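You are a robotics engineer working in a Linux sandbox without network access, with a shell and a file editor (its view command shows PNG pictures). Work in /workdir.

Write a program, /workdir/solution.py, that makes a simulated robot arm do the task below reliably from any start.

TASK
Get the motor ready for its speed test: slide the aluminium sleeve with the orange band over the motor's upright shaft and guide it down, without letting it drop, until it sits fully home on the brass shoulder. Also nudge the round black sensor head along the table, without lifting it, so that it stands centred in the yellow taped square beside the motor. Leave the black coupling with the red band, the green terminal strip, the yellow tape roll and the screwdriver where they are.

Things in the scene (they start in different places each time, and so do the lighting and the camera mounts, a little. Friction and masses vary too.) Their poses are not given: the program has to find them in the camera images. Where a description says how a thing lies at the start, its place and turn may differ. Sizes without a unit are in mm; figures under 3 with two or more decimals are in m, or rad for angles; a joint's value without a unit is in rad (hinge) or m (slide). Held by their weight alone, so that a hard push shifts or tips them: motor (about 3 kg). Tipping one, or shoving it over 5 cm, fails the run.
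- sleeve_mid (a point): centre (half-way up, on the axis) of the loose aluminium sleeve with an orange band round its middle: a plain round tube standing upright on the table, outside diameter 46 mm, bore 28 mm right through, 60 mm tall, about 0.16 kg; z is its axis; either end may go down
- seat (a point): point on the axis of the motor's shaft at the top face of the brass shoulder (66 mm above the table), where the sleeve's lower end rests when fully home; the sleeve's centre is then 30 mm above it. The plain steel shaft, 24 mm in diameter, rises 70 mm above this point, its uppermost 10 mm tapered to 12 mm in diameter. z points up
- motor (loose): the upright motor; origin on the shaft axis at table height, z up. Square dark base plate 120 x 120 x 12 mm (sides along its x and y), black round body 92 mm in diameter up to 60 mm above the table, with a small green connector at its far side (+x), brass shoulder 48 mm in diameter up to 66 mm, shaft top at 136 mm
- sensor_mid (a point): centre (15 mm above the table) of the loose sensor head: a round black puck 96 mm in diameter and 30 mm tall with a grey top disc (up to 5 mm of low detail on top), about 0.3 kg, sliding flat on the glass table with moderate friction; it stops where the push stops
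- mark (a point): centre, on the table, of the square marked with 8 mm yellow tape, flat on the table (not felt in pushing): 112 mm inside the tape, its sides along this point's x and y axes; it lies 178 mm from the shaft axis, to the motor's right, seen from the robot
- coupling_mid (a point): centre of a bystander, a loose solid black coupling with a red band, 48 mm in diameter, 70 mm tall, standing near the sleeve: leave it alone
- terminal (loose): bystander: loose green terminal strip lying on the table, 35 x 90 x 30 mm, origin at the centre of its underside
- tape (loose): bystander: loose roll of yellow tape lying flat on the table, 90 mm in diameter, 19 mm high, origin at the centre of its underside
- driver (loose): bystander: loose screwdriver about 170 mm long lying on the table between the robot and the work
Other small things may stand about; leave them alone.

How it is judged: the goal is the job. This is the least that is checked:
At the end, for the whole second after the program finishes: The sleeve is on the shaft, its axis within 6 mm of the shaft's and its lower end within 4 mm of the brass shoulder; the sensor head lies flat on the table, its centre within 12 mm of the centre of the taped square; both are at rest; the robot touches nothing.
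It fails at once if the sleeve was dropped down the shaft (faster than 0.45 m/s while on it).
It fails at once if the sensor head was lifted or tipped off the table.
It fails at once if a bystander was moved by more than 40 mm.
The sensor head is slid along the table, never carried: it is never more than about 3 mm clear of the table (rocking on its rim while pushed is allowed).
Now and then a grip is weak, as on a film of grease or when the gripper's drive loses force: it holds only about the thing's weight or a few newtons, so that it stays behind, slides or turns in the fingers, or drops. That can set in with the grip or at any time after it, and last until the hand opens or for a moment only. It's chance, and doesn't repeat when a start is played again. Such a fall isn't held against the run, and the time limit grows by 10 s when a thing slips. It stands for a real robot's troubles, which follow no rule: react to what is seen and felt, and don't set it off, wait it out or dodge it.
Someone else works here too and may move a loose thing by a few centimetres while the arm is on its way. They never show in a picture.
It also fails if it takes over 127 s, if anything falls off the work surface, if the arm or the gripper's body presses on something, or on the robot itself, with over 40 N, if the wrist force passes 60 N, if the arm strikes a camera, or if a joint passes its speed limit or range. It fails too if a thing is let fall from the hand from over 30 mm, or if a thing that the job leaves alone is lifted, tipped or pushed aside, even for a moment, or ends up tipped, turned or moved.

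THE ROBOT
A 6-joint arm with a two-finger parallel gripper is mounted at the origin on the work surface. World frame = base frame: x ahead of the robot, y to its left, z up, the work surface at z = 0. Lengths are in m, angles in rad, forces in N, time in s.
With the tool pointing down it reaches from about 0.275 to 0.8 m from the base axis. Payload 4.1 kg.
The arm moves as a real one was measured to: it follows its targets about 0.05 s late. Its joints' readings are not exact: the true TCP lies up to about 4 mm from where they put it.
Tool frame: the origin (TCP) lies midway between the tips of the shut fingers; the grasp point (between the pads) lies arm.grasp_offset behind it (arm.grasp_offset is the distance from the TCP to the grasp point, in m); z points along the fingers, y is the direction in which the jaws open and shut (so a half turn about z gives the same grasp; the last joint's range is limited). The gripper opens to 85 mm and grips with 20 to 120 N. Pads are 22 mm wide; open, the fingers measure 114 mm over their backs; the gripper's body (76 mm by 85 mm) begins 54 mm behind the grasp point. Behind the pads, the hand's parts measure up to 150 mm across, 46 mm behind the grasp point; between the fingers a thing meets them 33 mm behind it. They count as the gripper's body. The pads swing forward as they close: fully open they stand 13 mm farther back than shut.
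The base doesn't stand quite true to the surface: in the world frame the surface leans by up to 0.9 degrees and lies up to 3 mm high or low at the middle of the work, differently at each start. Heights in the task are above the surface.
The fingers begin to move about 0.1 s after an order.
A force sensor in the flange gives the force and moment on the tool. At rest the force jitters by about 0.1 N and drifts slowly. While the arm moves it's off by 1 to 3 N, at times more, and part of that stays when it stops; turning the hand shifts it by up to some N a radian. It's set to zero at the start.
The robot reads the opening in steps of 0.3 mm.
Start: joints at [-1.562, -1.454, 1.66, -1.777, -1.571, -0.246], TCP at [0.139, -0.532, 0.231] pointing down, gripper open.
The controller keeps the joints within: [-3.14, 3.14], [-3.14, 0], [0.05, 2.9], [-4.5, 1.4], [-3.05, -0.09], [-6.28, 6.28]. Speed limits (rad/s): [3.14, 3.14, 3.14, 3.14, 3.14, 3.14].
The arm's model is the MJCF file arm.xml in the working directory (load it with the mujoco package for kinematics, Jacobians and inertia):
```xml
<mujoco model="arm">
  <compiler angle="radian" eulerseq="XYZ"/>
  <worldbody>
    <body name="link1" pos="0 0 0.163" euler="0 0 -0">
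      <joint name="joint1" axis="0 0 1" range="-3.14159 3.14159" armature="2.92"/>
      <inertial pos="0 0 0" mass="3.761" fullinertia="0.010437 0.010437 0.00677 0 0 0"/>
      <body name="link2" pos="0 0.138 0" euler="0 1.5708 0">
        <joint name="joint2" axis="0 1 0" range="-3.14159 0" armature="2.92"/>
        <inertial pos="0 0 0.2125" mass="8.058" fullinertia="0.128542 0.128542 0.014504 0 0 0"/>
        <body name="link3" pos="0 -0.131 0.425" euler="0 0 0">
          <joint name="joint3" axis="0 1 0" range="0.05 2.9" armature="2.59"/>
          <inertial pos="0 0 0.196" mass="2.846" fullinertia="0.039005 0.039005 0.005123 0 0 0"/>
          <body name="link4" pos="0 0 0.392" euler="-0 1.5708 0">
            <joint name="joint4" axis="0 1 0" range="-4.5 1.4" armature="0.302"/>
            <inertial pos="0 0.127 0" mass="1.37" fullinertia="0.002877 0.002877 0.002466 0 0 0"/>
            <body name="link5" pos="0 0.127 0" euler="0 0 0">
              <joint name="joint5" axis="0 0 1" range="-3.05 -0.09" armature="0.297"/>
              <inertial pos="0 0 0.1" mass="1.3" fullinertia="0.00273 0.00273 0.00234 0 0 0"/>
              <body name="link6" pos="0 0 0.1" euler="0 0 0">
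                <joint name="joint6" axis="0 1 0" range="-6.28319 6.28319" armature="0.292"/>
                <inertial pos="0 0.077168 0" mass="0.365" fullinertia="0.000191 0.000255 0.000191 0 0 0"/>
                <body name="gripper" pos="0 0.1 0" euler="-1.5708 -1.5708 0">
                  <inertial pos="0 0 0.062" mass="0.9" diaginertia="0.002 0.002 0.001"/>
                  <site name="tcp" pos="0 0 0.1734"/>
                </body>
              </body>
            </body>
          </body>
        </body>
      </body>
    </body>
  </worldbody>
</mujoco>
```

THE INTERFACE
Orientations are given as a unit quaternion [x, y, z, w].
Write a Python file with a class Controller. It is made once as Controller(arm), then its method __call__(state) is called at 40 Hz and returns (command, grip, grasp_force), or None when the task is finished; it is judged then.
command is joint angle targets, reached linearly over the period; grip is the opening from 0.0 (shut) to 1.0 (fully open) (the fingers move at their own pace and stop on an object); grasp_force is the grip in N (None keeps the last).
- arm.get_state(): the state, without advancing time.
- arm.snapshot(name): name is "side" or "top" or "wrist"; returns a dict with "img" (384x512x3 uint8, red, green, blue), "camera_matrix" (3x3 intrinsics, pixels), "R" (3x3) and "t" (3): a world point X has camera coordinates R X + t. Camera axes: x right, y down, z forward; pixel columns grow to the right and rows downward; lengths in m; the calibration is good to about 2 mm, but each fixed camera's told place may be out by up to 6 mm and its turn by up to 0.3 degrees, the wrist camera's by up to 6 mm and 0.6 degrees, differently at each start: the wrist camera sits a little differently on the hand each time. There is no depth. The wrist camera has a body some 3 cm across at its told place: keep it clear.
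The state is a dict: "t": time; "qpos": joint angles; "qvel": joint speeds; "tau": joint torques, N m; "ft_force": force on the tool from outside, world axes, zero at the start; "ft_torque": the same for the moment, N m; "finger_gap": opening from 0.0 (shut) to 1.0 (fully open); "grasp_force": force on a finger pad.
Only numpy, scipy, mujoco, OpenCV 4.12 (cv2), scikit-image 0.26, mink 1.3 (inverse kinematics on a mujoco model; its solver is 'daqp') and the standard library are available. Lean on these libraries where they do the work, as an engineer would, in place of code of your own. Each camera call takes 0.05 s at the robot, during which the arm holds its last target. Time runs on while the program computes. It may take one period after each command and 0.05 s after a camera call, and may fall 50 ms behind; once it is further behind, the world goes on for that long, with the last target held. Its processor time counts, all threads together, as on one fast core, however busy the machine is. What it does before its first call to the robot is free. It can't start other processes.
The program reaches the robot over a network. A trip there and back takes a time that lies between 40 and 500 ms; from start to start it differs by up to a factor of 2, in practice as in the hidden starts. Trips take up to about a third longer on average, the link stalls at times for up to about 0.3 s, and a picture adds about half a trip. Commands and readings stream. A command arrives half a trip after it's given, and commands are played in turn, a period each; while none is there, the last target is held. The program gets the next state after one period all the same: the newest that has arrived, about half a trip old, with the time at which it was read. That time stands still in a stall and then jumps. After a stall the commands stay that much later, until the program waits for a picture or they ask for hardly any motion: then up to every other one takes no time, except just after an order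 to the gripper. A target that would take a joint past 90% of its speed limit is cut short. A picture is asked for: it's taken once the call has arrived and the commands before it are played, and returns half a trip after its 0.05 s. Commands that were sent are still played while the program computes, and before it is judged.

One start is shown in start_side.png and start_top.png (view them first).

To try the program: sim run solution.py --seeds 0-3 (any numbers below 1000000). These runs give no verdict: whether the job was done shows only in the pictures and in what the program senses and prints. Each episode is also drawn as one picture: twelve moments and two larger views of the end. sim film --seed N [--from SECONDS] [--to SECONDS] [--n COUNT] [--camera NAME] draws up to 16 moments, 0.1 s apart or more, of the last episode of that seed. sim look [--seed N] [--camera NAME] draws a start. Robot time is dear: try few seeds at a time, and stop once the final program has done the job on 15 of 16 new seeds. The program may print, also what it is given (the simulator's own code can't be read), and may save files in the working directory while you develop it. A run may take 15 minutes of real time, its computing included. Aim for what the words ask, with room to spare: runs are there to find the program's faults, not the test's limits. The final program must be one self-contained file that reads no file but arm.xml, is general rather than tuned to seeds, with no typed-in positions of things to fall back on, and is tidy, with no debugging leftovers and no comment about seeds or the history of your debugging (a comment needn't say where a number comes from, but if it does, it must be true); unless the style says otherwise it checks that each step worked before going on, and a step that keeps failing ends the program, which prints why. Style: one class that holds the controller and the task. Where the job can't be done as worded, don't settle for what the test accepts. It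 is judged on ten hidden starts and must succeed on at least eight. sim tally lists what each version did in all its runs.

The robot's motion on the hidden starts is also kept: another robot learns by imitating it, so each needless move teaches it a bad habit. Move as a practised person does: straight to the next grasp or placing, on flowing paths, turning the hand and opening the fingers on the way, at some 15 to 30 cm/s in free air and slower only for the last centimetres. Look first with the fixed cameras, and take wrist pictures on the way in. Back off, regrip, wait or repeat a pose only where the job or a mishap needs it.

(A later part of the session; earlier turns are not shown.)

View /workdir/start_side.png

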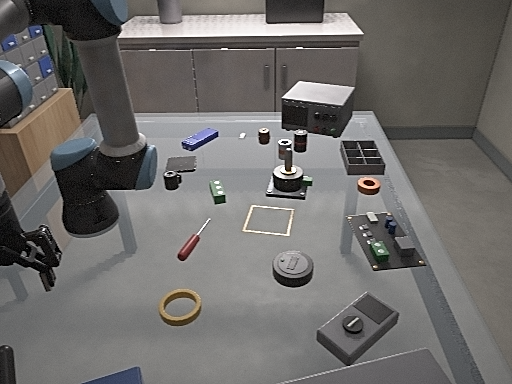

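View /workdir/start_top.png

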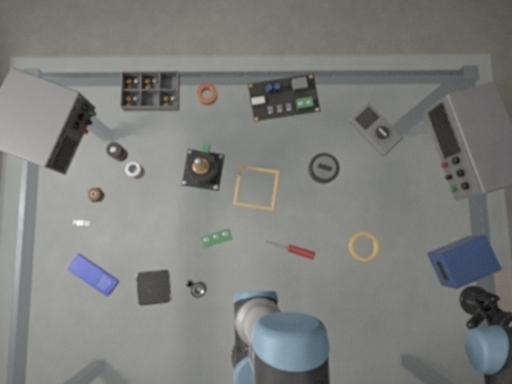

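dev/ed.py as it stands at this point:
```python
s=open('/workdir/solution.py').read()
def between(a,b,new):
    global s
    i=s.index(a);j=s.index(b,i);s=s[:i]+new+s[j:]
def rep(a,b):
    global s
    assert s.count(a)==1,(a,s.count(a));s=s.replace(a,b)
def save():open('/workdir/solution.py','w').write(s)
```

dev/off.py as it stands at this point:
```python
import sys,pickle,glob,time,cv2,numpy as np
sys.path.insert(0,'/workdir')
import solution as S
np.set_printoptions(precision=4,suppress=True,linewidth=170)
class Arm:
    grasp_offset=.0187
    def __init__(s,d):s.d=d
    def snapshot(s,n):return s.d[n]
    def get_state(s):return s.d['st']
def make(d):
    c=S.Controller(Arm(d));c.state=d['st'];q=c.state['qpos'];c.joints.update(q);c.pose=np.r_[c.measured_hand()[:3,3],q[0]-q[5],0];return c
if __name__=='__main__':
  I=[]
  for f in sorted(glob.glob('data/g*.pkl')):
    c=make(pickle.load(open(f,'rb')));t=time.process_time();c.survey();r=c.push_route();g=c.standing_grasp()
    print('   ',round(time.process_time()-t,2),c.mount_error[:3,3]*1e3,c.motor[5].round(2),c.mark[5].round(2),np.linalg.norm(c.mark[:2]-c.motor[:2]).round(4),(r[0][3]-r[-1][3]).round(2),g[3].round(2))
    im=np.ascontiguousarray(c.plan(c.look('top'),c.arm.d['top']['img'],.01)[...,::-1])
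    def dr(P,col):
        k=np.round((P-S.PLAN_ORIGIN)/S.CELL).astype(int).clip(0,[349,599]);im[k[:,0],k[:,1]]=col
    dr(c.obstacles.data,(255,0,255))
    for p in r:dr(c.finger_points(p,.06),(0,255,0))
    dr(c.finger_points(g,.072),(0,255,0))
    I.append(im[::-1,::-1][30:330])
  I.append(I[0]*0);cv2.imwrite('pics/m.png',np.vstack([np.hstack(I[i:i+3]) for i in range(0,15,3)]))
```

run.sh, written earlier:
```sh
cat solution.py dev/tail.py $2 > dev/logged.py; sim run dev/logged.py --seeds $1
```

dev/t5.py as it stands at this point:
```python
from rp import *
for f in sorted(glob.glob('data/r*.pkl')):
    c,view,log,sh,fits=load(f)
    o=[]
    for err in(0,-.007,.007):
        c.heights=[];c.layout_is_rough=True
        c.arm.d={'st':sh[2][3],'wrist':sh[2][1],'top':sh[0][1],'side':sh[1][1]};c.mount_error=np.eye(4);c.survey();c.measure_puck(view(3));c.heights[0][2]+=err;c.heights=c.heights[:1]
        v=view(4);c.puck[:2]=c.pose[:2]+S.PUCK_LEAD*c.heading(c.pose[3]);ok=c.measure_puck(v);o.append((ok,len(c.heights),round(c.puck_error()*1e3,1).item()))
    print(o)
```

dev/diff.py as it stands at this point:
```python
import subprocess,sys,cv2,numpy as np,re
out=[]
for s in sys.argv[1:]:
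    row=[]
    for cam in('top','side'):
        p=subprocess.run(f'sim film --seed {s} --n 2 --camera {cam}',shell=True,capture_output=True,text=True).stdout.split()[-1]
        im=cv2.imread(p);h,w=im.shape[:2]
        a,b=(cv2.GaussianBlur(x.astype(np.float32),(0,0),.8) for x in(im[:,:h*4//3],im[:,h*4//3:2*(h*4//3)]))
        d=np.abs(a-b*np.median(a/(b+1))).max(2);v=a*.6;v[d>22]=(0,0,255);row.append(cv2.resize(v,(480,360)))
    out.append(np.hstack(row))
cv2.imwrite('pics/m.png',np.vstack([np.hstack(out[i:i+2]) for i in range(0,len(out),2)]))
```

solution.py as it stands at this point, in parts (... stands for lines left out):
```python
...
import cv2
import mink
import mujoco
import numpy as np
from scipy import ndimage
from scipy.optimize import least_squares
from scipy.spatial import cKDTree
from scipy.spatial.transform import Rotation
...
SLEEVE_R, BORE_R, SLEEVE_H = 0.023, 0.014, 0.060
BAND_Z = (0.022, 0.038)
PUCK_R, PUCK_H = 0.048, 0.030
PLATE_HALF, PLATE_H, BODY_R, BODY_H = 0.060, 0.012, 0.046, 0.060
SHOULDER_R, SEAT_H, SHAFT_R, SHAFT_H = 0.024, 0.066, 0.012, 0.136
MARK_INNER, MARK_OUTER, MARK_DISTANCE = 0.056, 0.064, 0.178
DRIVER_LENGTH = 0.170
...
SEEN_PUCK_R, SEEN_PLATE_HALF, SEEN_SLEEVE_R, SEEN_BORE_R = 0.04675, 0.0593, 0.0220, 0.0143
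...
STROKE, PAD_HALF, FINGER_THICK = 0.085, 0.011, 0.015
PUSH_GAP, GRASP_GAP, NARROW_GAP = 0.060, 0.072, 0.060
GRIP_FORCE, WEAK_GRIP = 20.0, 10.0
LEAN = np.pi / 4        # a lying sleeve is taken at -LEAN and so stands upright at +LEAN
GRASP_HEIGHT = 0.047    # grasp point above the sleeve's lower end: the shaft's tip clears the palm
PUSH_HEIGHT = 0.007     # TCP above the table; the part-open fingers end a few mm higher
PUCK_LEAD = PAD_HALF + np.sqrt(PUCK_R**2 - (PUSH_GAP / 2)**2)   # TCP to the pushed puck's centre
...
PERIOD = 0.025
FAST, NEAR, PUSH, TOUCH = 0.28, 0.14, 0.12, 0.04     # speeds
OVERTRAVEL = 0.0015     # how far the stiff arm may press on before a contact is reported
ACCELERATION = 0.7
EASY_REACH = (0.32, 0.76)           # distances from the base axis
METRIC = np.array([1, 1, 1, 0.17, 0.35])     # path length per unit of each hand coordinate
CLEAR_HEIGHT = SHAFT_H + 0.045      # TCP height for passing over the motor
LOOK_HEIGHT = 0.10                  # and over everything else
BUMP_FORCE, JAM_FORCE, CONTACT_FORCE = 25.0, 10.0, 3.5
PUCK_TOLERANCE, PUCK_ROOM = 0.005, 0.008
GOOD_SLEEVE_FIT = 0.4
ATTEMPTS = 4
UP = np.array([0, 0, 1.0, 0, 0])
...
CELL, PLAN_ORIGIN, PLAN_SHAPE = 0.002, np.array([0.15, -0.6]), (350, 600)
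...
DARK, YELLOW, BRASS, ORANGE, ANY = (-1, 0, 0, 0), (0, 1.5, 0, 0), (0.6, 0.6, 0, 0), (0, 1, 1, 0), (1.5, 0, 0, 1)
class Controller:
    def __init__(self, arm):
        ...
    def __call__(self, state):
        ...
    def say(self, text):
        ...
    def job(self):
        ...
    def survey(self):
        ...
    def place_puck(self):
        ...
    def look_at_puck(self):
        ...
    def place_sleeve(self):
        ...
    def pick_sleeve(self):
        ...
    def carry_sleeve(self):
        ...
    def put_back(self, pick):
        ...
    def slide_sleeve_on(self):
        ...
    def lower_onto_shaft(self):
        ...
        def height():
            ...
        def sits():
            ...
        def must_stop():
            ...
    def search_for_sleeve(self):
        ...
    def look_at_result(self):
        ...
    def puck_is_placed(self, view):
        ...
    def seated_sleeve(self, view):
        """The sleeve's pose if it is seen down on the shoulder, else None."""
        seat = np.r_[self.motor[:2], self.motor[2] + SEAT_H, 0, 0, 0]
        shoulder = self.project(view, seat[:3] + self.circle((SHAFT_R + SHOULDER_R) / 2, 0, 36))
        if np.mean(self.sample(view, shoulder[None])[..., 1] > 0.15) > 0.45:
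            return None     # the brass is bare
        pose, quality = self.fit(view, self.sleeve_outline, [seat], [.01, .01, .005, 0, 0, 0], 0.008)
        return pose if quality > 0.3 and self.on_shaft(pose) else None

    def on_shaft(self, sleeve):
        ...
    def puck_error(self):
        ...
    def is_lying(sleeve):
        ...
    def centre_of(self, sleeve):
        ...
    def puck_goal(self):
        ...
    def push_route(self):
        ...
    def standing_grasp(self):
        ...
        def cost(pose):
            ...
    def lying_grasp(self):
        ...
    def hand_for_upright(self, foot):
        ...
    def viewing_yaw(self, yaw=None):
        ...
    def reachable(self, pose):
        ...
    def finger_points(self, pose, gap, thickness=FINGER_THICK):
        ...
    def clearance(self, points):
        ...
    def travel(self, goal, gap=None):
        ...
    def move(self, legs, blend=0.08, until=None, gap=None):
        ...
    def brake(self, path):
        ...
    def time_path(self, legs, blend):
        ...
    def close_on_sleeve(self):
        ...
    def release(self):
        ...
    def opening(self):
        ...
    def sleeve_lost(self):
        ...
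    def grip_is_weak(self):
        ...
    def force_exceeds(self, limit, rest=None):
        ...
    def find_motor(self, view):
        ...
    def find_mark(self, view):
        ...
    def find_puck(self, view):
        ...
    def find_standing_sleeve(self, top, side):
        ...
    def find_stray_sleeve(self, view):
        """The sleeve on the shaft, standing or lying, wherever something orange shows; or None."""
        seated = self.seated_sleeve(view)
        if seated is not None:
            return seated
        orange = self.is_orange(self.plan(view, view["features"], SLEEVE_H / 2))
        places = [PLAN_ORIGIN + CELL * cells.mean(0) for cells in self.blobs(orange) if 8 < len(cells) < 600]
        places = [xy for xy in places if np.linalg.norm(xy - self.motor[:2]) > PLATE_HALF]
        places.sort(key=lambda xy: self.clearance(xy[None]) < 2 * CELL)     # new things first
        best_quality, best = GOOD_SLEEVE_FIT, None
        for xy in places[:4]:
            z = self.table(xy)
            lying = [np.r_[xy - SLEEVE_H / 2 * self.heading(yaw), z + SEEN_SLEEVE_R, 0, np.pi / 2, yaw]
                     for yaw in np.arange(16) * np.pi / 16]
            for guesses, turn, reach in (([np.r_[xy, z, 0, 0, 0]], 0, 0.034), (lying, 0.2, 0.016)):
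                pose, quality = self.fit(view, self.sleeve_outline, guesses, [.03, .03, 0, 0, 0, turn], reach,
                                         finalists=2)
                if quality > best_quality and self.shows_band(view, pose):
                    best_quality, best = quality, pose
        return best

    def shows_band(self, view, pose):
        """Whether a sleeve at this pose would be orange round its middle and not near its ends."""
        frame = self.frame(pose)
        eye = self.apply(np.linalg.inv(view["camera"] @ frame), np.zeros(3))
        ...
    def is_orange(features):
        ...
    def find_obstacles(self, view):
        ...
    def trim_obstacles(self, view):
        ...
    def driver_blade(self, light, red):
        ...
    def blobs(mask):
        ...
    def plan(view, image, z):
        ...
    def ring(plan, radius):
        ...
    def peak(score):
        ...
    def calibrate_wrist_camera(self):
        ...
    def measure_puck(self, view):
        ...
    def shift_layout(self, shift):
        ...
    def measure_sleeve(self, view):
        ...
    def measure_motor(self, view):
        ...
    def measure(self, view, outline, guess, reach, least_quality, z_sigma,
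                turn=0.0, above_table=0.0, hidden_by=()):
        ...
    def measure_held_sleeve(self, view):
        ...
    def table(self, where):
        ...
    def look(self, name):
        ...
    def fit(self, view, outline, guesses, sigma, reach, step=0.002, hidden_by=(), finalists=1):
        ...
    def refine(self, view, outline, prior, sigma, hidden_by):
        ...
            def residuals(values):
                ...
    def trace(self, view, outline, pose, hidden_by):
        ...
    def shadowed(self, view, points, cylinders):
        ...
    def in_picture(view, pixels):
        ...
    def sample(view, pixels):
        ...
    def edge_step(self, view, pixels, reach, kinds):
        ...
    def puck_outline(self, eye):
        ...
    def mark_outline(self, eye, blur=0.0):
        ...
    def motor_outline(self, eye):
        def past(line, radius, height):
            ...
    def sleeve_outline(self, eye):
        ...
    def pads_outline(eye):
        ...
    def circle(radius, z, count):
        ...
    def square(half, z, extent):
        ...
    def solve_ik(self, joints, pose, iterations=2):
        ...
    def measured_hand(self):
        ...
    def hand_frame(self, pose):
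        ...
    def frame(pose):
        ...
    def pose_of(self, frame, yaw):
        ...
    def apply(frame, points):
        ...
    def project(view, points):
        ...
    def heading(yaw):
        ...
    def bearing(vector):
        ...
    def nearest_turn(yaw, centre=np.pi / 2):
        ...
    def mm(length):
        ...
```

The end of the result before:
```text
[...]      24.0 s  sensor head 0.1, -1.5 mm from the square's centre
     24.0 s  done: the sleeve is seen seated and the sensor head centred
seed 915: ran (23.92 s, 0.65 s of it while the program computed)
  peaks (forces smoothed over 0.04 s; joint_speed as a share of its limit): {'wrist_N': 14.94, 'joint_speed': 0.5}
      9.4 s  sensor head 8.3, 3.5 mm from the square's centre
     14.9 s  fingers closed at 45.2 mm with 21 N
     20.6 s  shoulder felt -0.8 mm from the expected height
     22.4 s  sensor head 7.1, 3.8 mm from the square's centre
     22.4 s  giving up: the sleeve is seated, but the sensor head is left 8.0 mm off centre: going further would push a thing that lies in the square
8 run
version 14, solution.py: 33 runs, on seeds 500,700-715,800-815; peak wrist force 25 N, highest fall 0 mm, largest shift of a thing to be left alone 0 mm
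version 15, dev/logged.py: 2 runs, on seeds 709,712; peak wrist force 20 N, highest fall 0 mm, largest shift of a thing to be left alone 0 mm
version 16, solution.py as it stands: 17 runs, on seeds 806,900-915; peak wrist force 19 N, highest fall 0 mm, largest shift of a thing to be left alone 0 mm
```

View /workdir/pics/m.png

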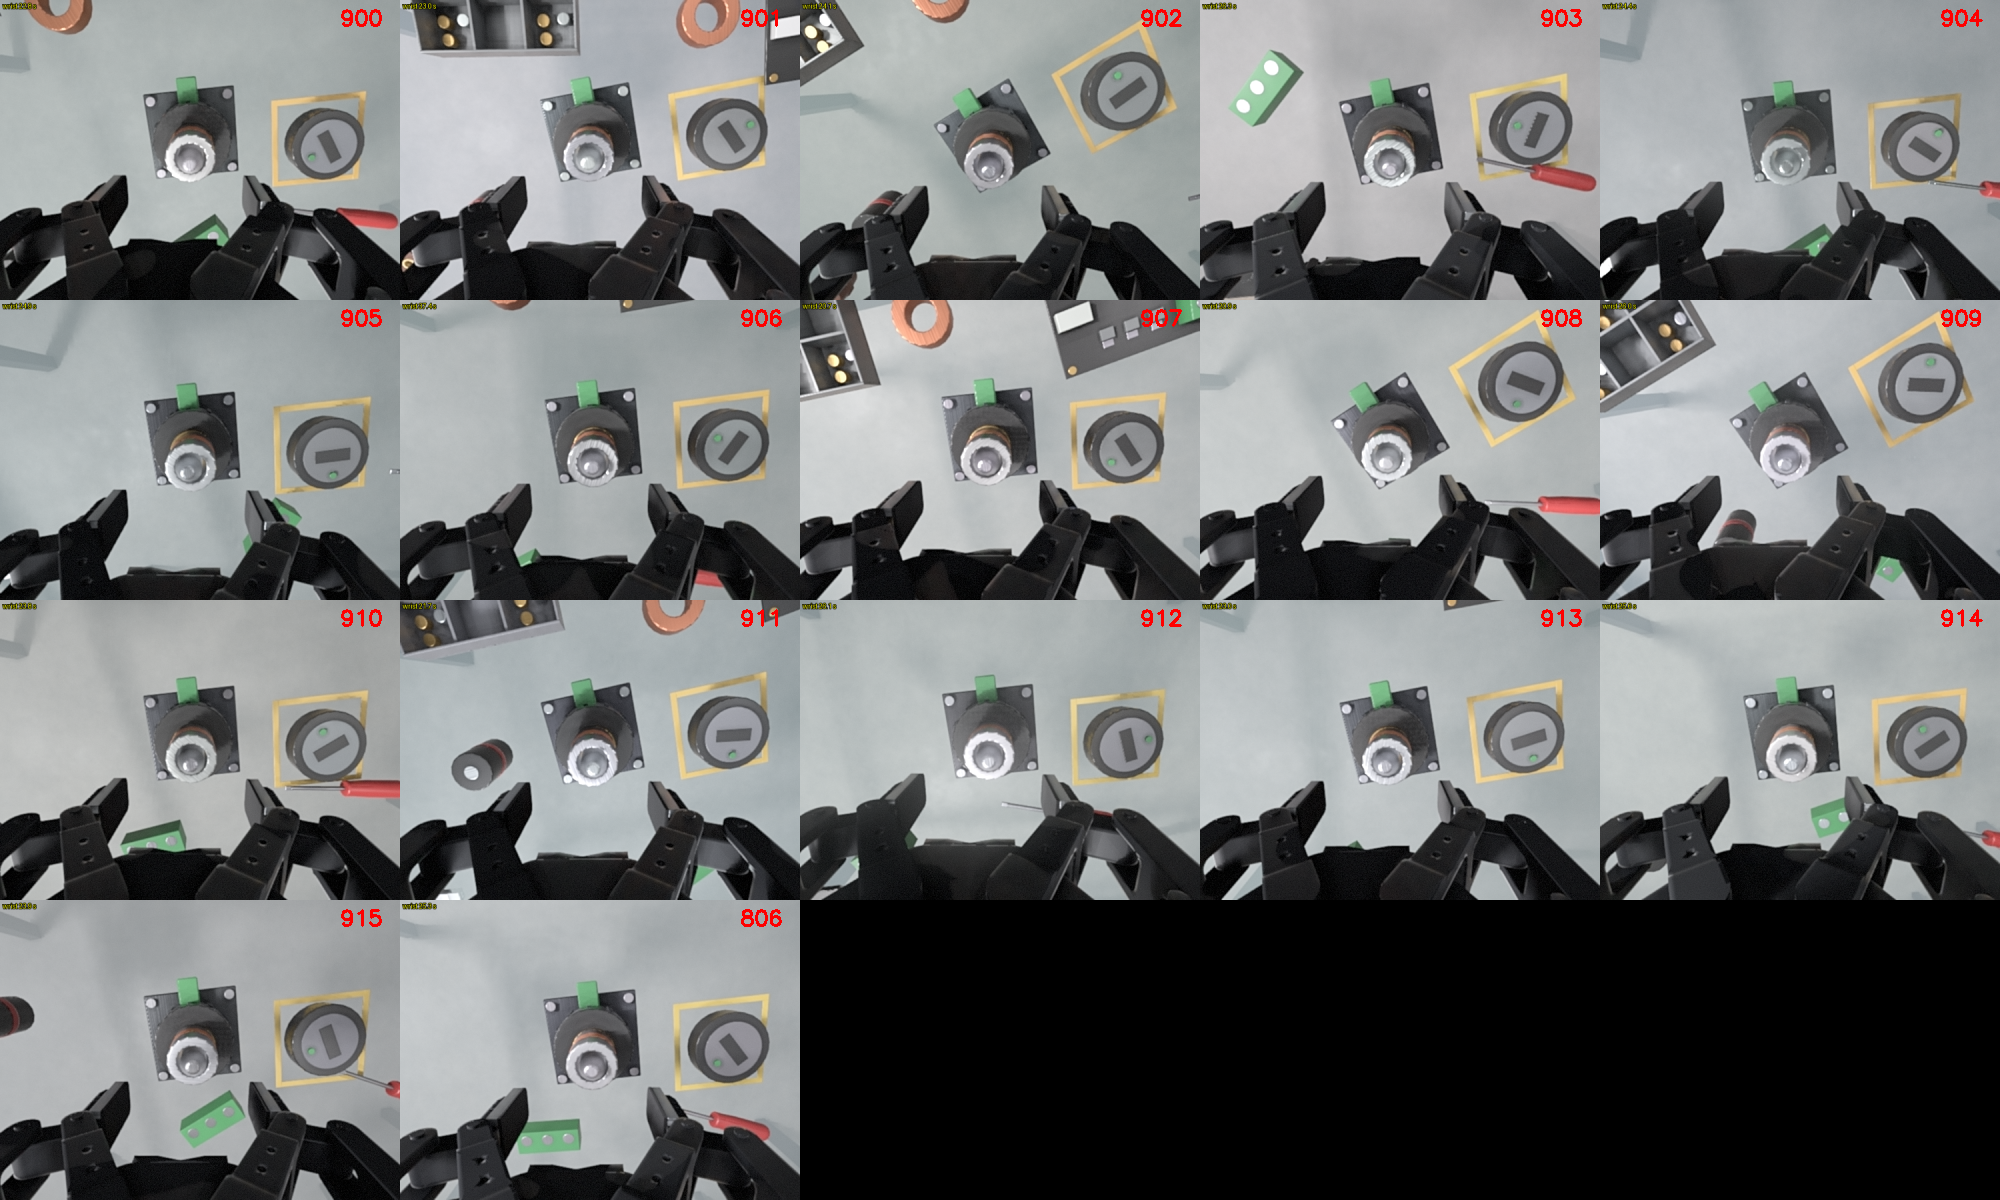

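```bash
cd /workdir && p=$(sim film --seed 906 --from 14 --to 29 --n 16 --camera wrist | tail -1 | awk '{print $NF}'); cp $p pics/m2.png; grep -A14 "seed 906: ran" dev/b900.txt
```

View /workdir/pics/m2.png

```text
seed 906: ran (37.44 s, 1.34 s of it while the program computed)
  peaks (forces smoothed over 0.04 s; joint_speed as a share of its limit): {'wrist_N': 13.91, 'joint_speed': 0.32}; upsets: ['sleeve was moved 26 mm at 11.8 s']
  printed:
      1.7 s  motor 566.9, 35.8 mm, square 557.8, -141.6 mm, sensor head 356.0, -300.6 mm, sleeve 584.0, 284.0 mm
      4.9 s  sensor head -201.8, -159.0 mm from the square's centre as last seen
      8.9 s  sensor head -0.2, 0.6 mm from the square's centre
     12.7 s  sleeve at 571.3, 259.1, -3.3 mm
     14.4 s  fingers closed at 44.3 mm with 21 N
     15.2 s  the grip gave way
     15.9 s  the sleeve is no longer in the hand
     23.8 s  sleeve found upright at 573.3, 262.1, -3.3 mm
     26.5 s  sleeve at 571.2, 259.2, -3.8 mm
     28.0 s  fingers closed at 44.3 mm with 21 N
     30.6 s  sleeve's foot at -0.4, -0.1, 27.9 mm in the hand
     30.6 s  motor at 567.5, 29.2, -2.8 mm
```

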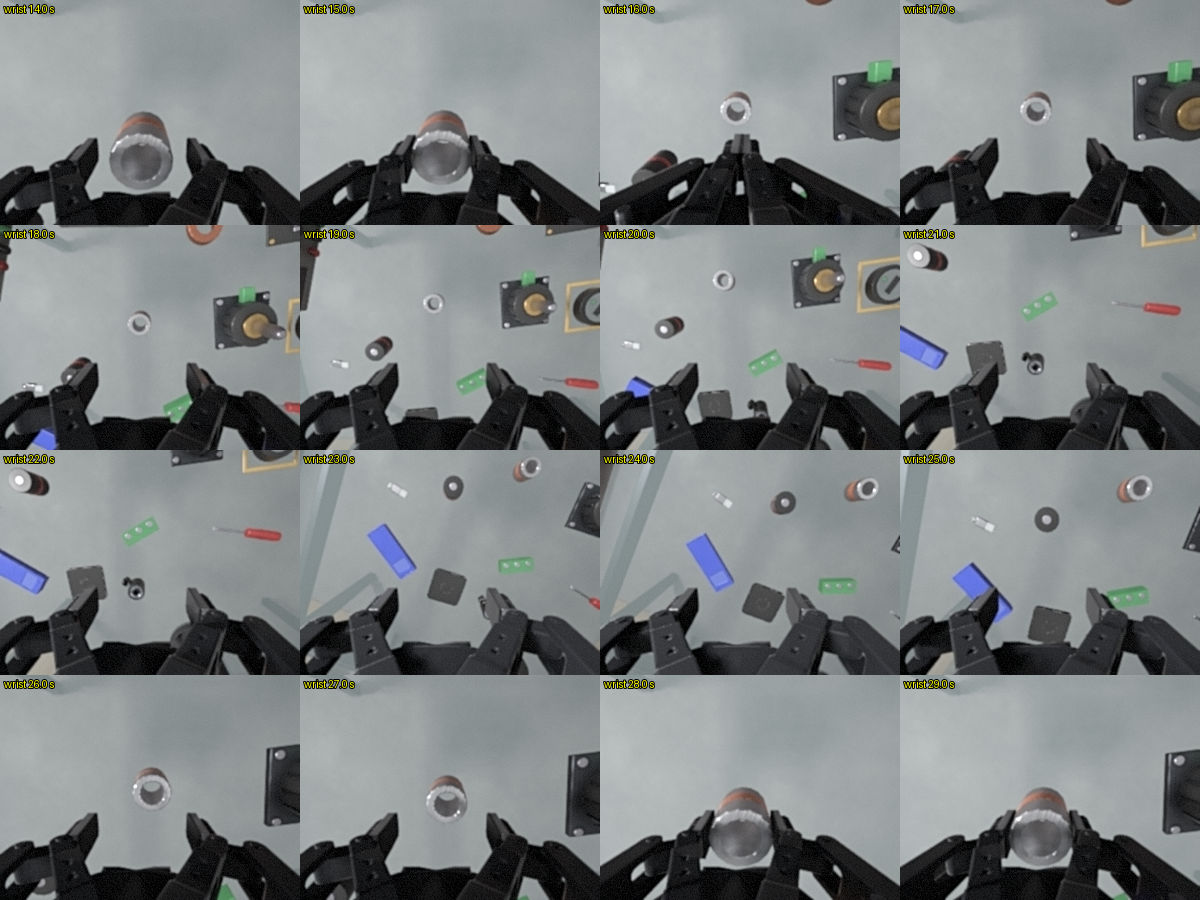

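```bash
cd /workdir/dev && cat drop.py tip.py && cp ../solution.py v16.py && python - <<'E'
from ed import *
rep('''        """The sleeve on the shaft, standing or lying, wherever something orange shows; or None."""''',
    '''        """The sleeve on the shaft, wherever something orange shows, or left where it stood; or None."""''')
rep('''                    best_quality, best = quality, pose
        return best
''','''                    best_quality, best = quality, pose
        if best is not None:
            return best
        left_behind = np.r_[self.sleeve[:2], self.table(self.sleeve), 0, 0, 0]     # from above, it shows no band
        pose, quality = self.fit(view, self.sleeve_outline, [left_behind], [.01, .01, 0, 0, 0, 0], 0.02)
        return pose if quality > GOOD_SLEEVE_FIT else None
''')
save()
E
cd .. && cat > dev/t10.py <<'E'
from off import *
# the left-behind fit on every logged wrist picture: at the fitted sleeve, and at bare or other places
for f in sorted(glob.glob('data/r*.pkl')):
    log,shots,fits=pickle.load(open(f,'rb'))
    try:
        d={n:r for n,r,_,_ in shots[:3]};d['st']=shots[0][3];c=make(d);c.say=lambda t:0;c.survey()
    except Exception as e:print(f,e);continue
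    sl=[x for x in fits if x[1]=='sleeve_outline' and x[0]>2 and x[3][2]<.03 and x[4]>.4]
    if not sl:continue
    p0=sl[0][3];out=[]
    for k in range(sl[0][0],len(shots)):
        c.arm.d=dict(d,wrist=shots[k][1],st=shots[k][3]);v=c.look('wrist')
        q=c.fit(v,c.sleeve_outline,[np.r_[p0[:3],0,0,0]],[.01,.01,0,0,0,0],.02)[1]
        out.append('%.2f(z%d,g%d)'%(q,shots[k][2][2]*1e3,shots[k][3]['finger_gap']*85))
    print(f[5:],*out)
E
python dev/t10.py
```

```text
_B2=Controller
class Controller(_B2):
    _t0=None;_done=False
    def __call__(s,st):
        r=super().__call__(st)
        if r is None:return r
        if s._t0 is None and s.gap==0 and s.pose[2]>.06:s._t0=st['t']+[.3,.9,1.3][int(s.puck[0]*1e6)%3]
        if s._t0 and s._t0<st['t']<s._t0+.2:return r[0],.62,r[2]
        return r
_B2=Controller
class Controller(_B2):
    _done=False
    def place_puck(s):
        if s.layout_is_rough: yield from super().place_puck()
    def carry_sleeve(s):
        if s._done: return (yield from super().carry_sleeve())
        s._done=True
        rng=np.random.default_rng(int(s.motor[0]*1e5))
        c=[np.r_[s.pose[:2]+rng.uniform(-.12,.12,2)] for _ in range(12)]
        xy=max((x for x in c if .42<np.linalg.norm(x)<.68),key=lambda x:s.clearance(x[None]))
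        p=s.pose;yaw=p[3]+rng.uniform(-.8,.8)
        g=np.r_[xy,s.table(xy)+.042,yaw,-.85]
        yield from s.move([(p+.11*UP,FAST),(g+.11*UP,NEAR),(g,NEAR)],blend=.03)
        s.gap=.07
        for _ in range(30):yield
        return False
r202599550.pkl 0.70(z97,g71)
r202957412.pkl 0.58(z97,g71) 0.00(z191,g45) 0.00(z179,g71)
r202962421.pkl 0.69(z97,g71) 0.00(z195,g45) 0.00(z183,g71)
r202971934.pkl 0.49(z97,g71) 0.00(z192,g44) 0.00(z180,g71)
r206277435.pkl 0.71(z99,g71) 0.00(z193,g45) 0.00(z180,g64)
r206317380.pkl 0.58(z102,g71) 0.00(z196,g44) 0.00(z182,g64)
r206328480.pkl 0.69(z101,g71) 0.00(z195,g44) 0.00(z182,g64)
r206450615.pkl 0.65(z101,g71) 0.45(z35,g44) 0.69(z100,g64) 0.67(z101,g71) 0.00(z193,g44) 0.00(z181,g64)
r206499863.pkl 0.66(z101,g71) 0.00(z194,g45) 0.00(z182,g64)
r206557704.pkl 0.65(z99,g71) 0.00(z193,g44) 0.00(z181,g64)
r207187656.pkl 0.69(z101,g71) 0.00(z100,g70) 0.00(z102,g59) 0.00(z194,g45) 0.00(z182,g64)
r207232911.pkl 0.71(z101,g71) 0.25(z100,g70) 0.28(z101,g59) 0.17(z194,g45) 0.00(z181,g64)
r209786025.pkl 0.63(z102,g71) 0.00(z197,g0) 0.00(z201,g71) 0.00(z184,g71) 0.00(z200,g71) 0.00(z319,g71)
r210063829.pkl 0.68(z100,g71) 0.00(z196,g0) 0.00(z200,g71) 0.00(z182,g71) 0.00(z200,g71) 0.00(z320,g71) 0.00(z101,g59) 0.00(z194,g45) 0.00(z153,g45) 0.00(z183,g59)
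r210068998.pkl 0.66(z97,g71) 0.00(z192,g0) 0.00(z200,g71) 0.00(z97,g59) 0.00(z25,g44) 0.00(z100,g59) 0.00(z96,g59) 0.10(z189,g45) 0.00(z178,g59)
r213891789.pkl 0.72(z99,g71) 0.00(z194,g44) 0.00(z181,g71)
r214257353.pkl 0.71(z101,g71) 0.63(z55,g44) 0.71(z99,g71) 0.00(z196,g44) 0.00(z182,g71)
r214540526.pkl 0.72(z101,g71) 0.00(z196,g44) 0.00(z183,g71)
r214775550.pkl 0.66(z98,g71) 0.00(z193,g44) 0.00(z179,g71)
r219391593.pkl 0.66(z99,g71) 0.00(z194,g45) 0.00(z180,g71)
r222884684.pkl 0.63(z97,g71) 0.00(z194,g45) 0.00(z181,g71)
r222888632.pkl 0.75(z100,g71) 0.00(z193,g45) 0.00(z179,g71)
```

```bash
cd /workdir && cat > dev/stay.py <<'E'
_B2=Controller
class Controller(_B2):
    _done=False
    def carry_sleeve(s):
        if s._done: return (yield from super().carry_sleeve())
        s._done=True
        yield from s.release()
        h=[.11,.14,.16][int(s.motor[0]*1e5)%3]
        yield from s.move([(s.pose+h*UP+np.r_[.1*(s.motor[:2]-s.pose[:2]),0,0,0],FAST)])
        s.gap=0
        for _ in range(25):yield
        s.say('INJECTED stay-behind at %.2f'%h)
        return False
    def find_stray_sleeve(s,v):
        r=super().find_stray_sleeve(v);s.say('search: %s'%[round(float(f[4]),2) for f in s._fits if f[0]==len(s._shots)-1]);return r
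E
sh dev/run.sh 906,901,910 dev/stay.py | grep -vE "drawn|motor |foot at|as last seen|printed" | cut -c1-170
```

```text
seed 906: ran (29.49 s, 0.73 s of it while the program computed)
  peaks (forces smoothed over 0.04 s; joint_speed as a share of its limit): {'wrist_N': 14.15, 'joint_speed': 0.32}; upsets: ['sleeve was moved 26 mm at 11.8 s']
      8.9 s  sensor head -0.2, 0.6 mm from the square's centre
     12.7 s  sleeve at 571.4, 259.1, -3.0 mm
     14.4 s  fingers closed at 44.3 mm with 21 N
     16.2 s  INJECTED stay-behind at 0.11
     17.2 s  search: [0.69, 0.12, 0.0, 0.0]
     17.2 s  sleeve found upright at 571.7, 259.3, -3.1 mm
     18.5 s  sleeve at 571.5, 259.4, -3.3 mm
     20.1 s  fingers closed at 44.3 mm with 21 N
     26.1 s  shoulder felt -0.2 mm from the expected height
     27.9 s  sensor head -0.5, 0.4 mm from the square's centre
     27.9 s  done: the sleeve is seen seated and the sensor head centred
    data/r227460340.pkl
seed 901: ran (28.97 s, 0.88 s of it while the program computed)
  peaks (forces smoothed over 0.04 s; joint_speed as a share of its limit): {'wrist_N': 11.87, 'joint_speed': 0.4}
      9.2 s  sensor head -1.5, -1.2 mm from the square's centre
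     12.7 s  sleeve at 372.5, 364.8, -1.4 mm
     14.1 s  fingers closed at 45.7 mm with 22 N
     16.1 s  INJECTED stay-behind at 0.16
     16.9 s  search: [0.0, 0.67, 0.1, 0.23, 0.27, 0.28, 0.18]
     16.9 s  sleeve found upright at 373.9, 365.2, -1.5 mm
     18.4 s  sleeve at 372.7, 365.1, -1.1 mm
     19.8 s  fingers closed at 45.7 mm with 21 N
     25.6 s  shoulder felt -0.7 mm from the expected height
     27.4 s  sensor head -1.7, -1.0 mm from the square's centre
     27.4 s  done: the sleeve is seen seated and the sensor head centred
    data/r227449802.pkl
seed 910: ran (29.25 s, 0.8 s of it while the program computed)
  peaks (forces smoothed over 0.04 s; joint_speed as a share of its limit): {'wrist_N': 18.12, 'joint_speed': 0.49}; upsets: ['sleeve was moved 20 mm at 12.0 s']
      9.3 s  sensor head -1.1, 0.2 mm from the square's centre
     13.6 s  sleeve at 544.9, 336.3, 1.8 mm
     15.1 s  fingers closed at 44.9 mm with 21 N
     17.0 s  INJECTED stay-behind at 0.14
     17.9 s  search: [0.76, 0.12, 0.0, 0.15]
     17.9 s  sleeve found upright at 545.5, 336.3, 1.7 mm
     19.2 s  sleeve at 545.1, 336.5, 2.1 mm
     20.6 s  fingers closed at 44.9 mm with 21 N
     26.1 s  shoulder felt -1.1 mm from the expected height
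     27.7 s  sensor head -1.2, 0.4 mm from the square's centre
     27.7 s  done: the sleeve is seen seated and the sensor head centred
    data/r227472258.pkl
3 run
```

```bash
cd /workdir && python dev/t10.py | tail -3; sed 's/h=\[.11,.14,.16\].*/h=.17/' dev/stay.py > dev/stay2.py; printf '    def shows_band(s,*a):return False\n' >> dev/stay2.py; sh dev/run.sh 906,912 dev/stay2.py | grep -vE "drawn|motor |foot at|as last seen|printed" | cut -c1-170
```

```text
r227449802.pkl 0.73(z97,g71) 0.68(z186,g56) 0.70(z98,g71) 0.00(z192,g45) 0.00(z178,g71)
r227460340.pkl 0.66(z97,g71) 0.69(z135,g64) 0.63(z96,g71) 0.00(z192,g44) 0.00(z178,g71)
r227472258.pkl 0.62(z101,g71) 0.77(z170,g69) 0.70(z101,g71) 0.00(z195,g44) 0.00(z181,g71)
seed 906: ran (29.99 s, 0.74 s of it while the program computed)
  peaks (forces smoothed over 0.04 s; joint_speed as a share of its limit): {'wrist_N': 13.73, 'joint_speed': 0.32}; upsets: ['sleeve was moved 26 mm at 11.8 s']
      8.9 s  sensor head -0.2, 0.6 mm from the square's centre
     12.7 s  sleeve at 571.3, 259.1, -3.2 mm
     14.4 s  fingers closed at 44.3 mm with 21 N
     16.4 s  INJECTED stay-behind at 0.17
     17.4 s  search: [0.75, 0.13, 0.0, 0.0, 0.76]
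     17.4 s  sleeve found upright at 572.1, 259.3, -3.2 mm
     19.0 s  sleeve at 571.5, 259.4, -3.6 mm
     20.6 s  fingers closed at 44.3 mm with 21 N
     26.5 s  shoulder felt -0.3 mm from the expected height
     28.4 s  sensor head -0.5, 0.5 mm from the square's centre
     28.4 s  done: the sleeve is seen seated and the sensor head centred
    data/r228004498.pkl
seed 912: ran (32.32 s, 0.85 s of it while the program computed)
  peaks (forces smoothed over 0.04 s; joint_speed as a share of its limit): {'wrist_N': 16.87, 'joint_speed': 0.52}; upsets: ['sleeve was moved 35 mm at 12.2 s']
      9.3 s  sensor head 0.1, 0.4 mm from the square's centre
     14.1 s  sleeve at 436.1, 327.8, 3.1 mm
     15.8 s  fingers closed at 46.0 mm with 21 N
     17.9 s  INJECTED stay-behind at 0.17
     19.0 s  search: [0.0, 0.7, 0.11, 0.24, 0.16, 0.3, 0.18, 0.7]
     19.0 s  sleeve found upright at 437.2, 327.6, 3.1 mm
     20.7 s  sleeve at 436.9, 328.0, 4.0 mm
     22.3 s  fingers closed at 46.0 mm with 21 N
     29.0 s  shoulder felt -1.3 mm from the expected height
     30.7 s  sensor head 0.0, 0.8 mm from the square's centre
     30.7 s  done: the sleeve is seen seated and the sensor head centred
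    data/r228018515.pkl
2 run
```

```bash
cd /workdir && awk 'length>120' solution.py; md5sum solution.py; sim run solution.py --seeds 1000-1007 > dev/b1000.txt; sim run solution.py --seeds 1008-1015 >> dev/b1000.txt; grep -vE "drawn|  motor |sleeve at|foot at|as last seen|printed" dev/b1000.txt | cut -c1-210; sim tally | tail -4
python - <<'E'
import cv2,glob,os,numpy as np
I=[]
for s in range(1000,1016):
    g=glob.glob(f'pics/film_*_{s}.png')
    if not g:I.append(np.zeros((330,440,3),np.uint8));continue
    im=cv2.resize(cv2.imread(max(g,key=os.path.getmtime))[675:,:600],(440,330),interpolation=cv2.INTER_AREA);cv2.putText(im,str(s),(370,25),0,.7,(0,0,255),2);I.append(im)
cv2.imwrite('pics/m.png',np.vstack([np.hstack(I[i:i+4]) for i in range(0,16,4)]))
E
```

View /workdir/pics/m.png

```text
9820ad0e2f8f66730c8a588bb7b7e588  solution.py
seed 1000: ran (21.99 s, 0.67 s of it while the program computed)
  peaks (forces smoothed over 0.04 s; joint_speed as a share of its limit): {'wrist_N': 17.36, 'joint_speed': 0.42}; upsets: ['sleeve was moved 30 mm at 9.8 s']
      6.9 s  sensor head -0.2, 0.9 mm from the square's centre
     12.9 s  fingers closed at 45.4 mm with 17 N
     18.9 s  shoulder felt -0.2 mm from the expected height
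     20.5 s  sensor head -1.1, 1.7 mm from the square's centre
     20.5 s  done: the sleeve is seen seated and the sensor head centred
seed 1001: ran (24.41 s, 0.68 s of it while the program computed)
  peaks (forces smoothed over 0.04 s; joint_speed as a share of its limit): {'wrist_N': 12.37, 'joint_speed': 0.38}; upsets: ['sleeve was moved 31 mm at 12.4 s']
      9.4 s  sensor head -0.1, -1.6 mm from the square's centre
     15.0 s  fingers closed at 45.4 mm with 21 N
     21.1 s  shoulder felt -0.4 mm from the expected height
     22.8 s  sensor head -0.0, -2.0 mm from the square's centre
     22.8 s  done: the sleeve is seen seated and the sensor head centred
seed 1002: ran (22.97 s, 0.65 s of it while the program computed)
  peaks (forces smoothed over 0.04 s; joint_speed as a share of its limit): {'wrist_N': 11.79, 'joint_speed': 0.46}
      8.7 s  sensor head -1.3, 0.9 mm from the square's centre
     14.3 s  fingers closed at 45.7 mm with 21 N
     19.8 s  shoulder felt 0.0 mm from the expected height
     21.4 s  sensor head -1.2, 0.1 mm from the square's centre
     21.4 s  done: the sleeve is seen seated and the sensor head centred
seed 1003: ran (22.28 s, 0.65 s of it while the program computed)
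  peaks (forces smoothed over 0.04 s; joint_speed as a share of its limit): {'wrist_N': 18.66, 'joint_speed': 0.51}; upsets: ['sleeve was moved 34 mm at 10.9 s']
      8.6 s  sensor head -0.6, 0.0 mm from the square's centre
     14.4 s  fingers closed at 46.0 mm with 21 N
     19.2 s  shoulder felt 1.4 mm from the expected height
     20.8 s  sensor head -0.8, 0.0 mm from the square's centre
     20.8 s  done: the sleeve is seen seated and the sensor head centred
seed 1004: ran (22.49 s, 0.67 s of it while the program computed)
  peaks (forces smoothed over 0.04 s; joint_speed as a share of its limit): {'wrist_N': 12.6, 'joint_speed': 0.44}; upsets: ['sleeve was moved 32 mm at 11.4 s']
      9.0 s  sensor head -0.4, -1.8 mm from the square's centre
     14.2 s  fingers closed at 44.3 mm with 17 N
     19.4 s  shoulder felt 0.2 mm from the expected height
     21.0 s  sensor head -0.0, -2.0 mm from the square's centre
     21.0 s  done: the sleeve is seen seated and the sensor head centred
seed 1005: ran (23.11 s, 0.69 s of it while the program computed)
  peaks (forces smoothed over 0.04 s; joint_speed as a share of its limit): {'wrist_N': 17.02, 'joint_speed': 0.46}
      9.4 s  sensor head -0.5, -0.7 mm from the square's centre
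     14.6 s  fingers closed at 45.4 mm with 20 N
     19.9 s  shoulder felt 0.1 mm from the expected height
     21.6 s  sensor head -0.5, -0.1 mm from the square's centre
     21.6 s  done: the sleeve is seen seated and the sensor head centred
seed 1006: ran (24.67 s, 0.64 s of it while the program computed)
  peaks (forces smoothed over 0.04 s; joint_speed as a share of its limit): {'wrist_N': 17.0, 'joint_speed': 0.46}; upsets: ['sleeve was moved 27 mm at 11.8 s']
      8.6 s  sensor head -1.3, 0.4 mm from the square's centre
     15.3 s  fingers closed at 45.2 mm with 21 N
     21.4 s  shoulder felt -0.7 mm from the expected height
     23.1 s  sensor head -1.3, 0.9 mm from the square's centre
     23.1 s  done: the sleeve is seen seated and the sensor head centred
seed 1007: ran (20.82 s, 0.65 s of it while the program computed)
  peaks (forces smoothed over 0.04 s; joint_speed as a share of its limit): {'wrist_N': 15.99, 'joint_speed': 0.42}; upsets: ['sleeve was moved 19 mm at 9.2 s']
      8.0 s  sensor head -2.2, 1.4 mm from the square's centre
     12.5 s  fingers closed at 44.6 mm with 21 N
     17.6 s  shoulder felt 1.2 mm from the expected height
     19.3 s  sensor head -1.7, 1.1 mm from the square's centre
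     19.3 s  done: the sleeve is seen seated and the sensor head centred
8 run
seed 1008: ran (24.18 s, 0.68 s of it while the program computed)
  peaks (forces smoothed over 0.04 s; joint_speed as a share of its limit): {'wrist_N': 19.39, 'joint_speed': 0.43}; upsets: ['sleeve was moved 19 mm at 11.4 s']
      8.7 s  sensor head -0.7, 0.2 mm from the square's centre
     14.4 s  fingers closed at 45.4 mm with 20 N
     20.8 s  shoulder felt -0.8 mm from the expected height
     22.6 s  sensor head -0.7, 0.5 mm from the square's centre
     22.6 s  done: the sleeve is seen seated and the sensor head centred
seed 1009: ran (21.64 s, 0.68 s of it while the program computed)
  peaks (forces smoothed over 0.04 s; joint_speed as a share of its limit): {'wrist_N': 12.34, 'joint_speed': 0.43}; upsets: ['sleeve was moved 32 mm at 10.6 s']
      8.5 s  sensor head -1.9, -0.2 mm from the square's centre
     13.8 s  fingers closed at 44.9 mm with 21 N
     18.6 s  shoulder felt 0.6 mm from the expected height
     20.1 s  sensor head -1.5, -0.4 mm from the square's centre
     20.1 s  done: the sleeve is seen seated and the sensor head centred
seed 1010: ran (25.27 s, 0.69 s of it while the program computed)
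  peaks (forces smoothed over 0.04 s; joint_speed as a share of its limit): {'wrist_N': 14.5, 'joint_speed': 0.41}
     10.4 s  sensor head -0.7, 0.6 mm from the square's centre
     16.1 s  fingers closed at 44.9 mm with 21 N
     21.8 s  shoulder felt 0.6 mm from the expected height
     23.7 s  sensor head -1.3, 0.7 mm from the square's centre
     23.7 s  done: the sleeve is seen seated and the sensor head centred
seed 1011: ran (25.29 s, 0.65 s of it while the program computed)
  peaks (forces smoothed over 0.04 s; joint_speed as a share of its limit): {'wrist_N': 12.57, 'joint_speed': 0.43}; upsets: ['sleeve was moved 32 mm at 12.4 s']
      9.9 s  sensor head -0.4, 0.5 mm from the square's centre
     15.4 s  fingers closed at 45.2 mm with 21 N
     21.8 s  shoulder felt -0.5 mm from the expected height
     23.6 s  sensor head -0.1, 0.5 mm from the square's centre
     23.6 s  done: the sleeve is seen seated and the sensor head centred
seed 1012: ran (24.24 s, 0.69 s of it while the program computed)
  peaks (forces smoothed over 0.04 s; joint_speed as a share of its limit): {'wrist_N': 14.61, 'joint_speed': 0.46}
     10.0 s  sensor head -1.9, 3.0 mm from the square's centre
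     15.3 s  fingers closed at 46.0 mm with 20 N
     21.0 s  shoulder felt -1.0 mm from the expected height
     22.7 s  sensor head -2.2, 2.7 mm from the square's centre
     22.7 s  done: the sleeve is seen seated and the sensor head centred
seed 1013: ran (25.28 s, 0.63 s of it while the program computed)
  peaks (forces smoothed over 0.04 s; joint_speed as a share of its limit): {'wrist_N': 15.56, 'joint_speed': 0.37}; upsets: ['sleeve was moved 30 mm at 12.3 s']
      9.0 s  sensor head 0.3, 0.3 mm from the square's centre
     15.0 s  fingers closed at 44.3 mm with 21 N
     21.8 s  shoulder felt -0.9 mm from the expected height
     23.7 s  sensor head 0.1, 0.2 mm from the square's centre
     23.7 s  done: the sleeve is seen seated and the sensor head centred
seed 1014: ran (23.32 s, 0.66 s of it while the program computed)
  peaks (forces smoothed over 0.04 s; joint_speed as a share of its limit): {'wrist_N': 11.42, 'joint_speed': 0.39}
      9.6 s  sensor head -2.1, 1.2 mm from the square's centre
     14.8 s  fingers closed at 45.7 mm with 21 N
     20.1 s  shoulder felt 0.2 mm from the expected height
     21.8 s  sensor head -2.1, 1.1 mm from the square's centre
     21.8 s  done: the sleeve is seen seated and the sensor head centred
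seed 1015: ran (30.07 s, 0.81 s of it while the program computed)
  peaks (forces smoothed over 0.04 s; joint_speed as a share of its limit): {'wrist_N': 19.13, 'joint_speed': 0.51}; upsets: ['sleeve was moved 29 mm at 12.2 s']
      9.4 s  sensor head -1.0, 0.9 mm from the square's centre
     15.5 s  fingers closed at 46.0 mm with 21 N
     15.7 s  the grip gave way
     19.0 s  sleeve found upright at 617.6, 264.2, 2.9 mm
     20.6 s  fingers closed at 44.3 mm with 18 N
     26.6 s  shoulder felt 0.1 mm from the expected height
     28.5 s  sensor head -0.0, 0.9 mm from the square's centre
     28.5 s  done: the sleeve is seen seated and the sensor head centred
8 run
version 16, solution.py: 17 runs, on seeds 806,900-915; peak wrist force 19 N, highest fall 0 mm, largest shift of a thing to be left alone 0 mm
version 17, dev/logged.py: 3 runs, on seeds 901,906,910; peak wrist force 18 N, highest fall 0 mm, largest shift of a thing to be left alone 0 mm
version 18, dev/logged.py: 2 runs, on seeds 906,912; peak wrist force 17 N, highest fall 0 mm, largest shift of a thing to be left alone 0 mm
version 19, solution.py as it stands: 16 runs, on seeds 1000-1015; peak wrist force 19 N, highest fall 0 mm, largest shift of a thing to be left alone 0 mm
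```

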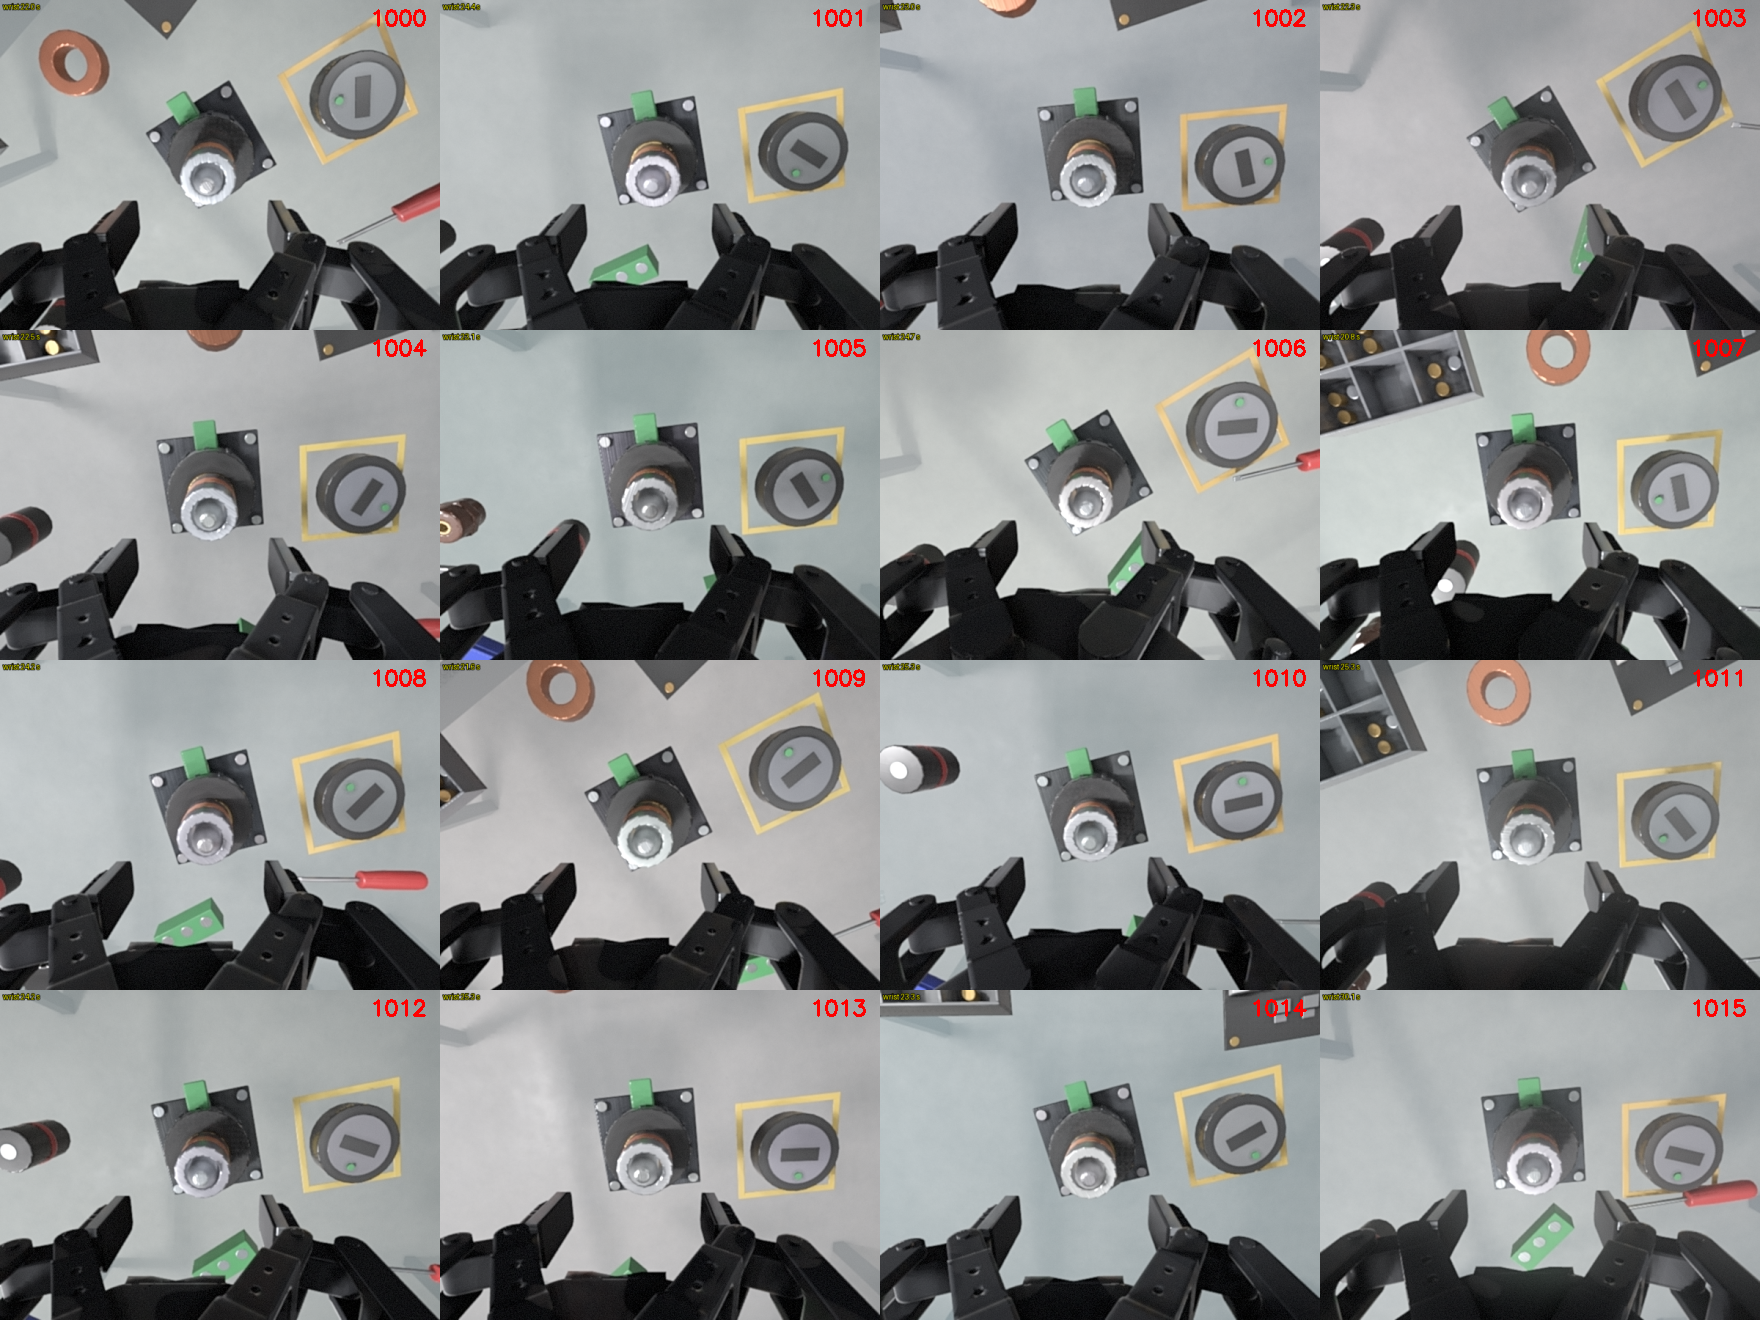

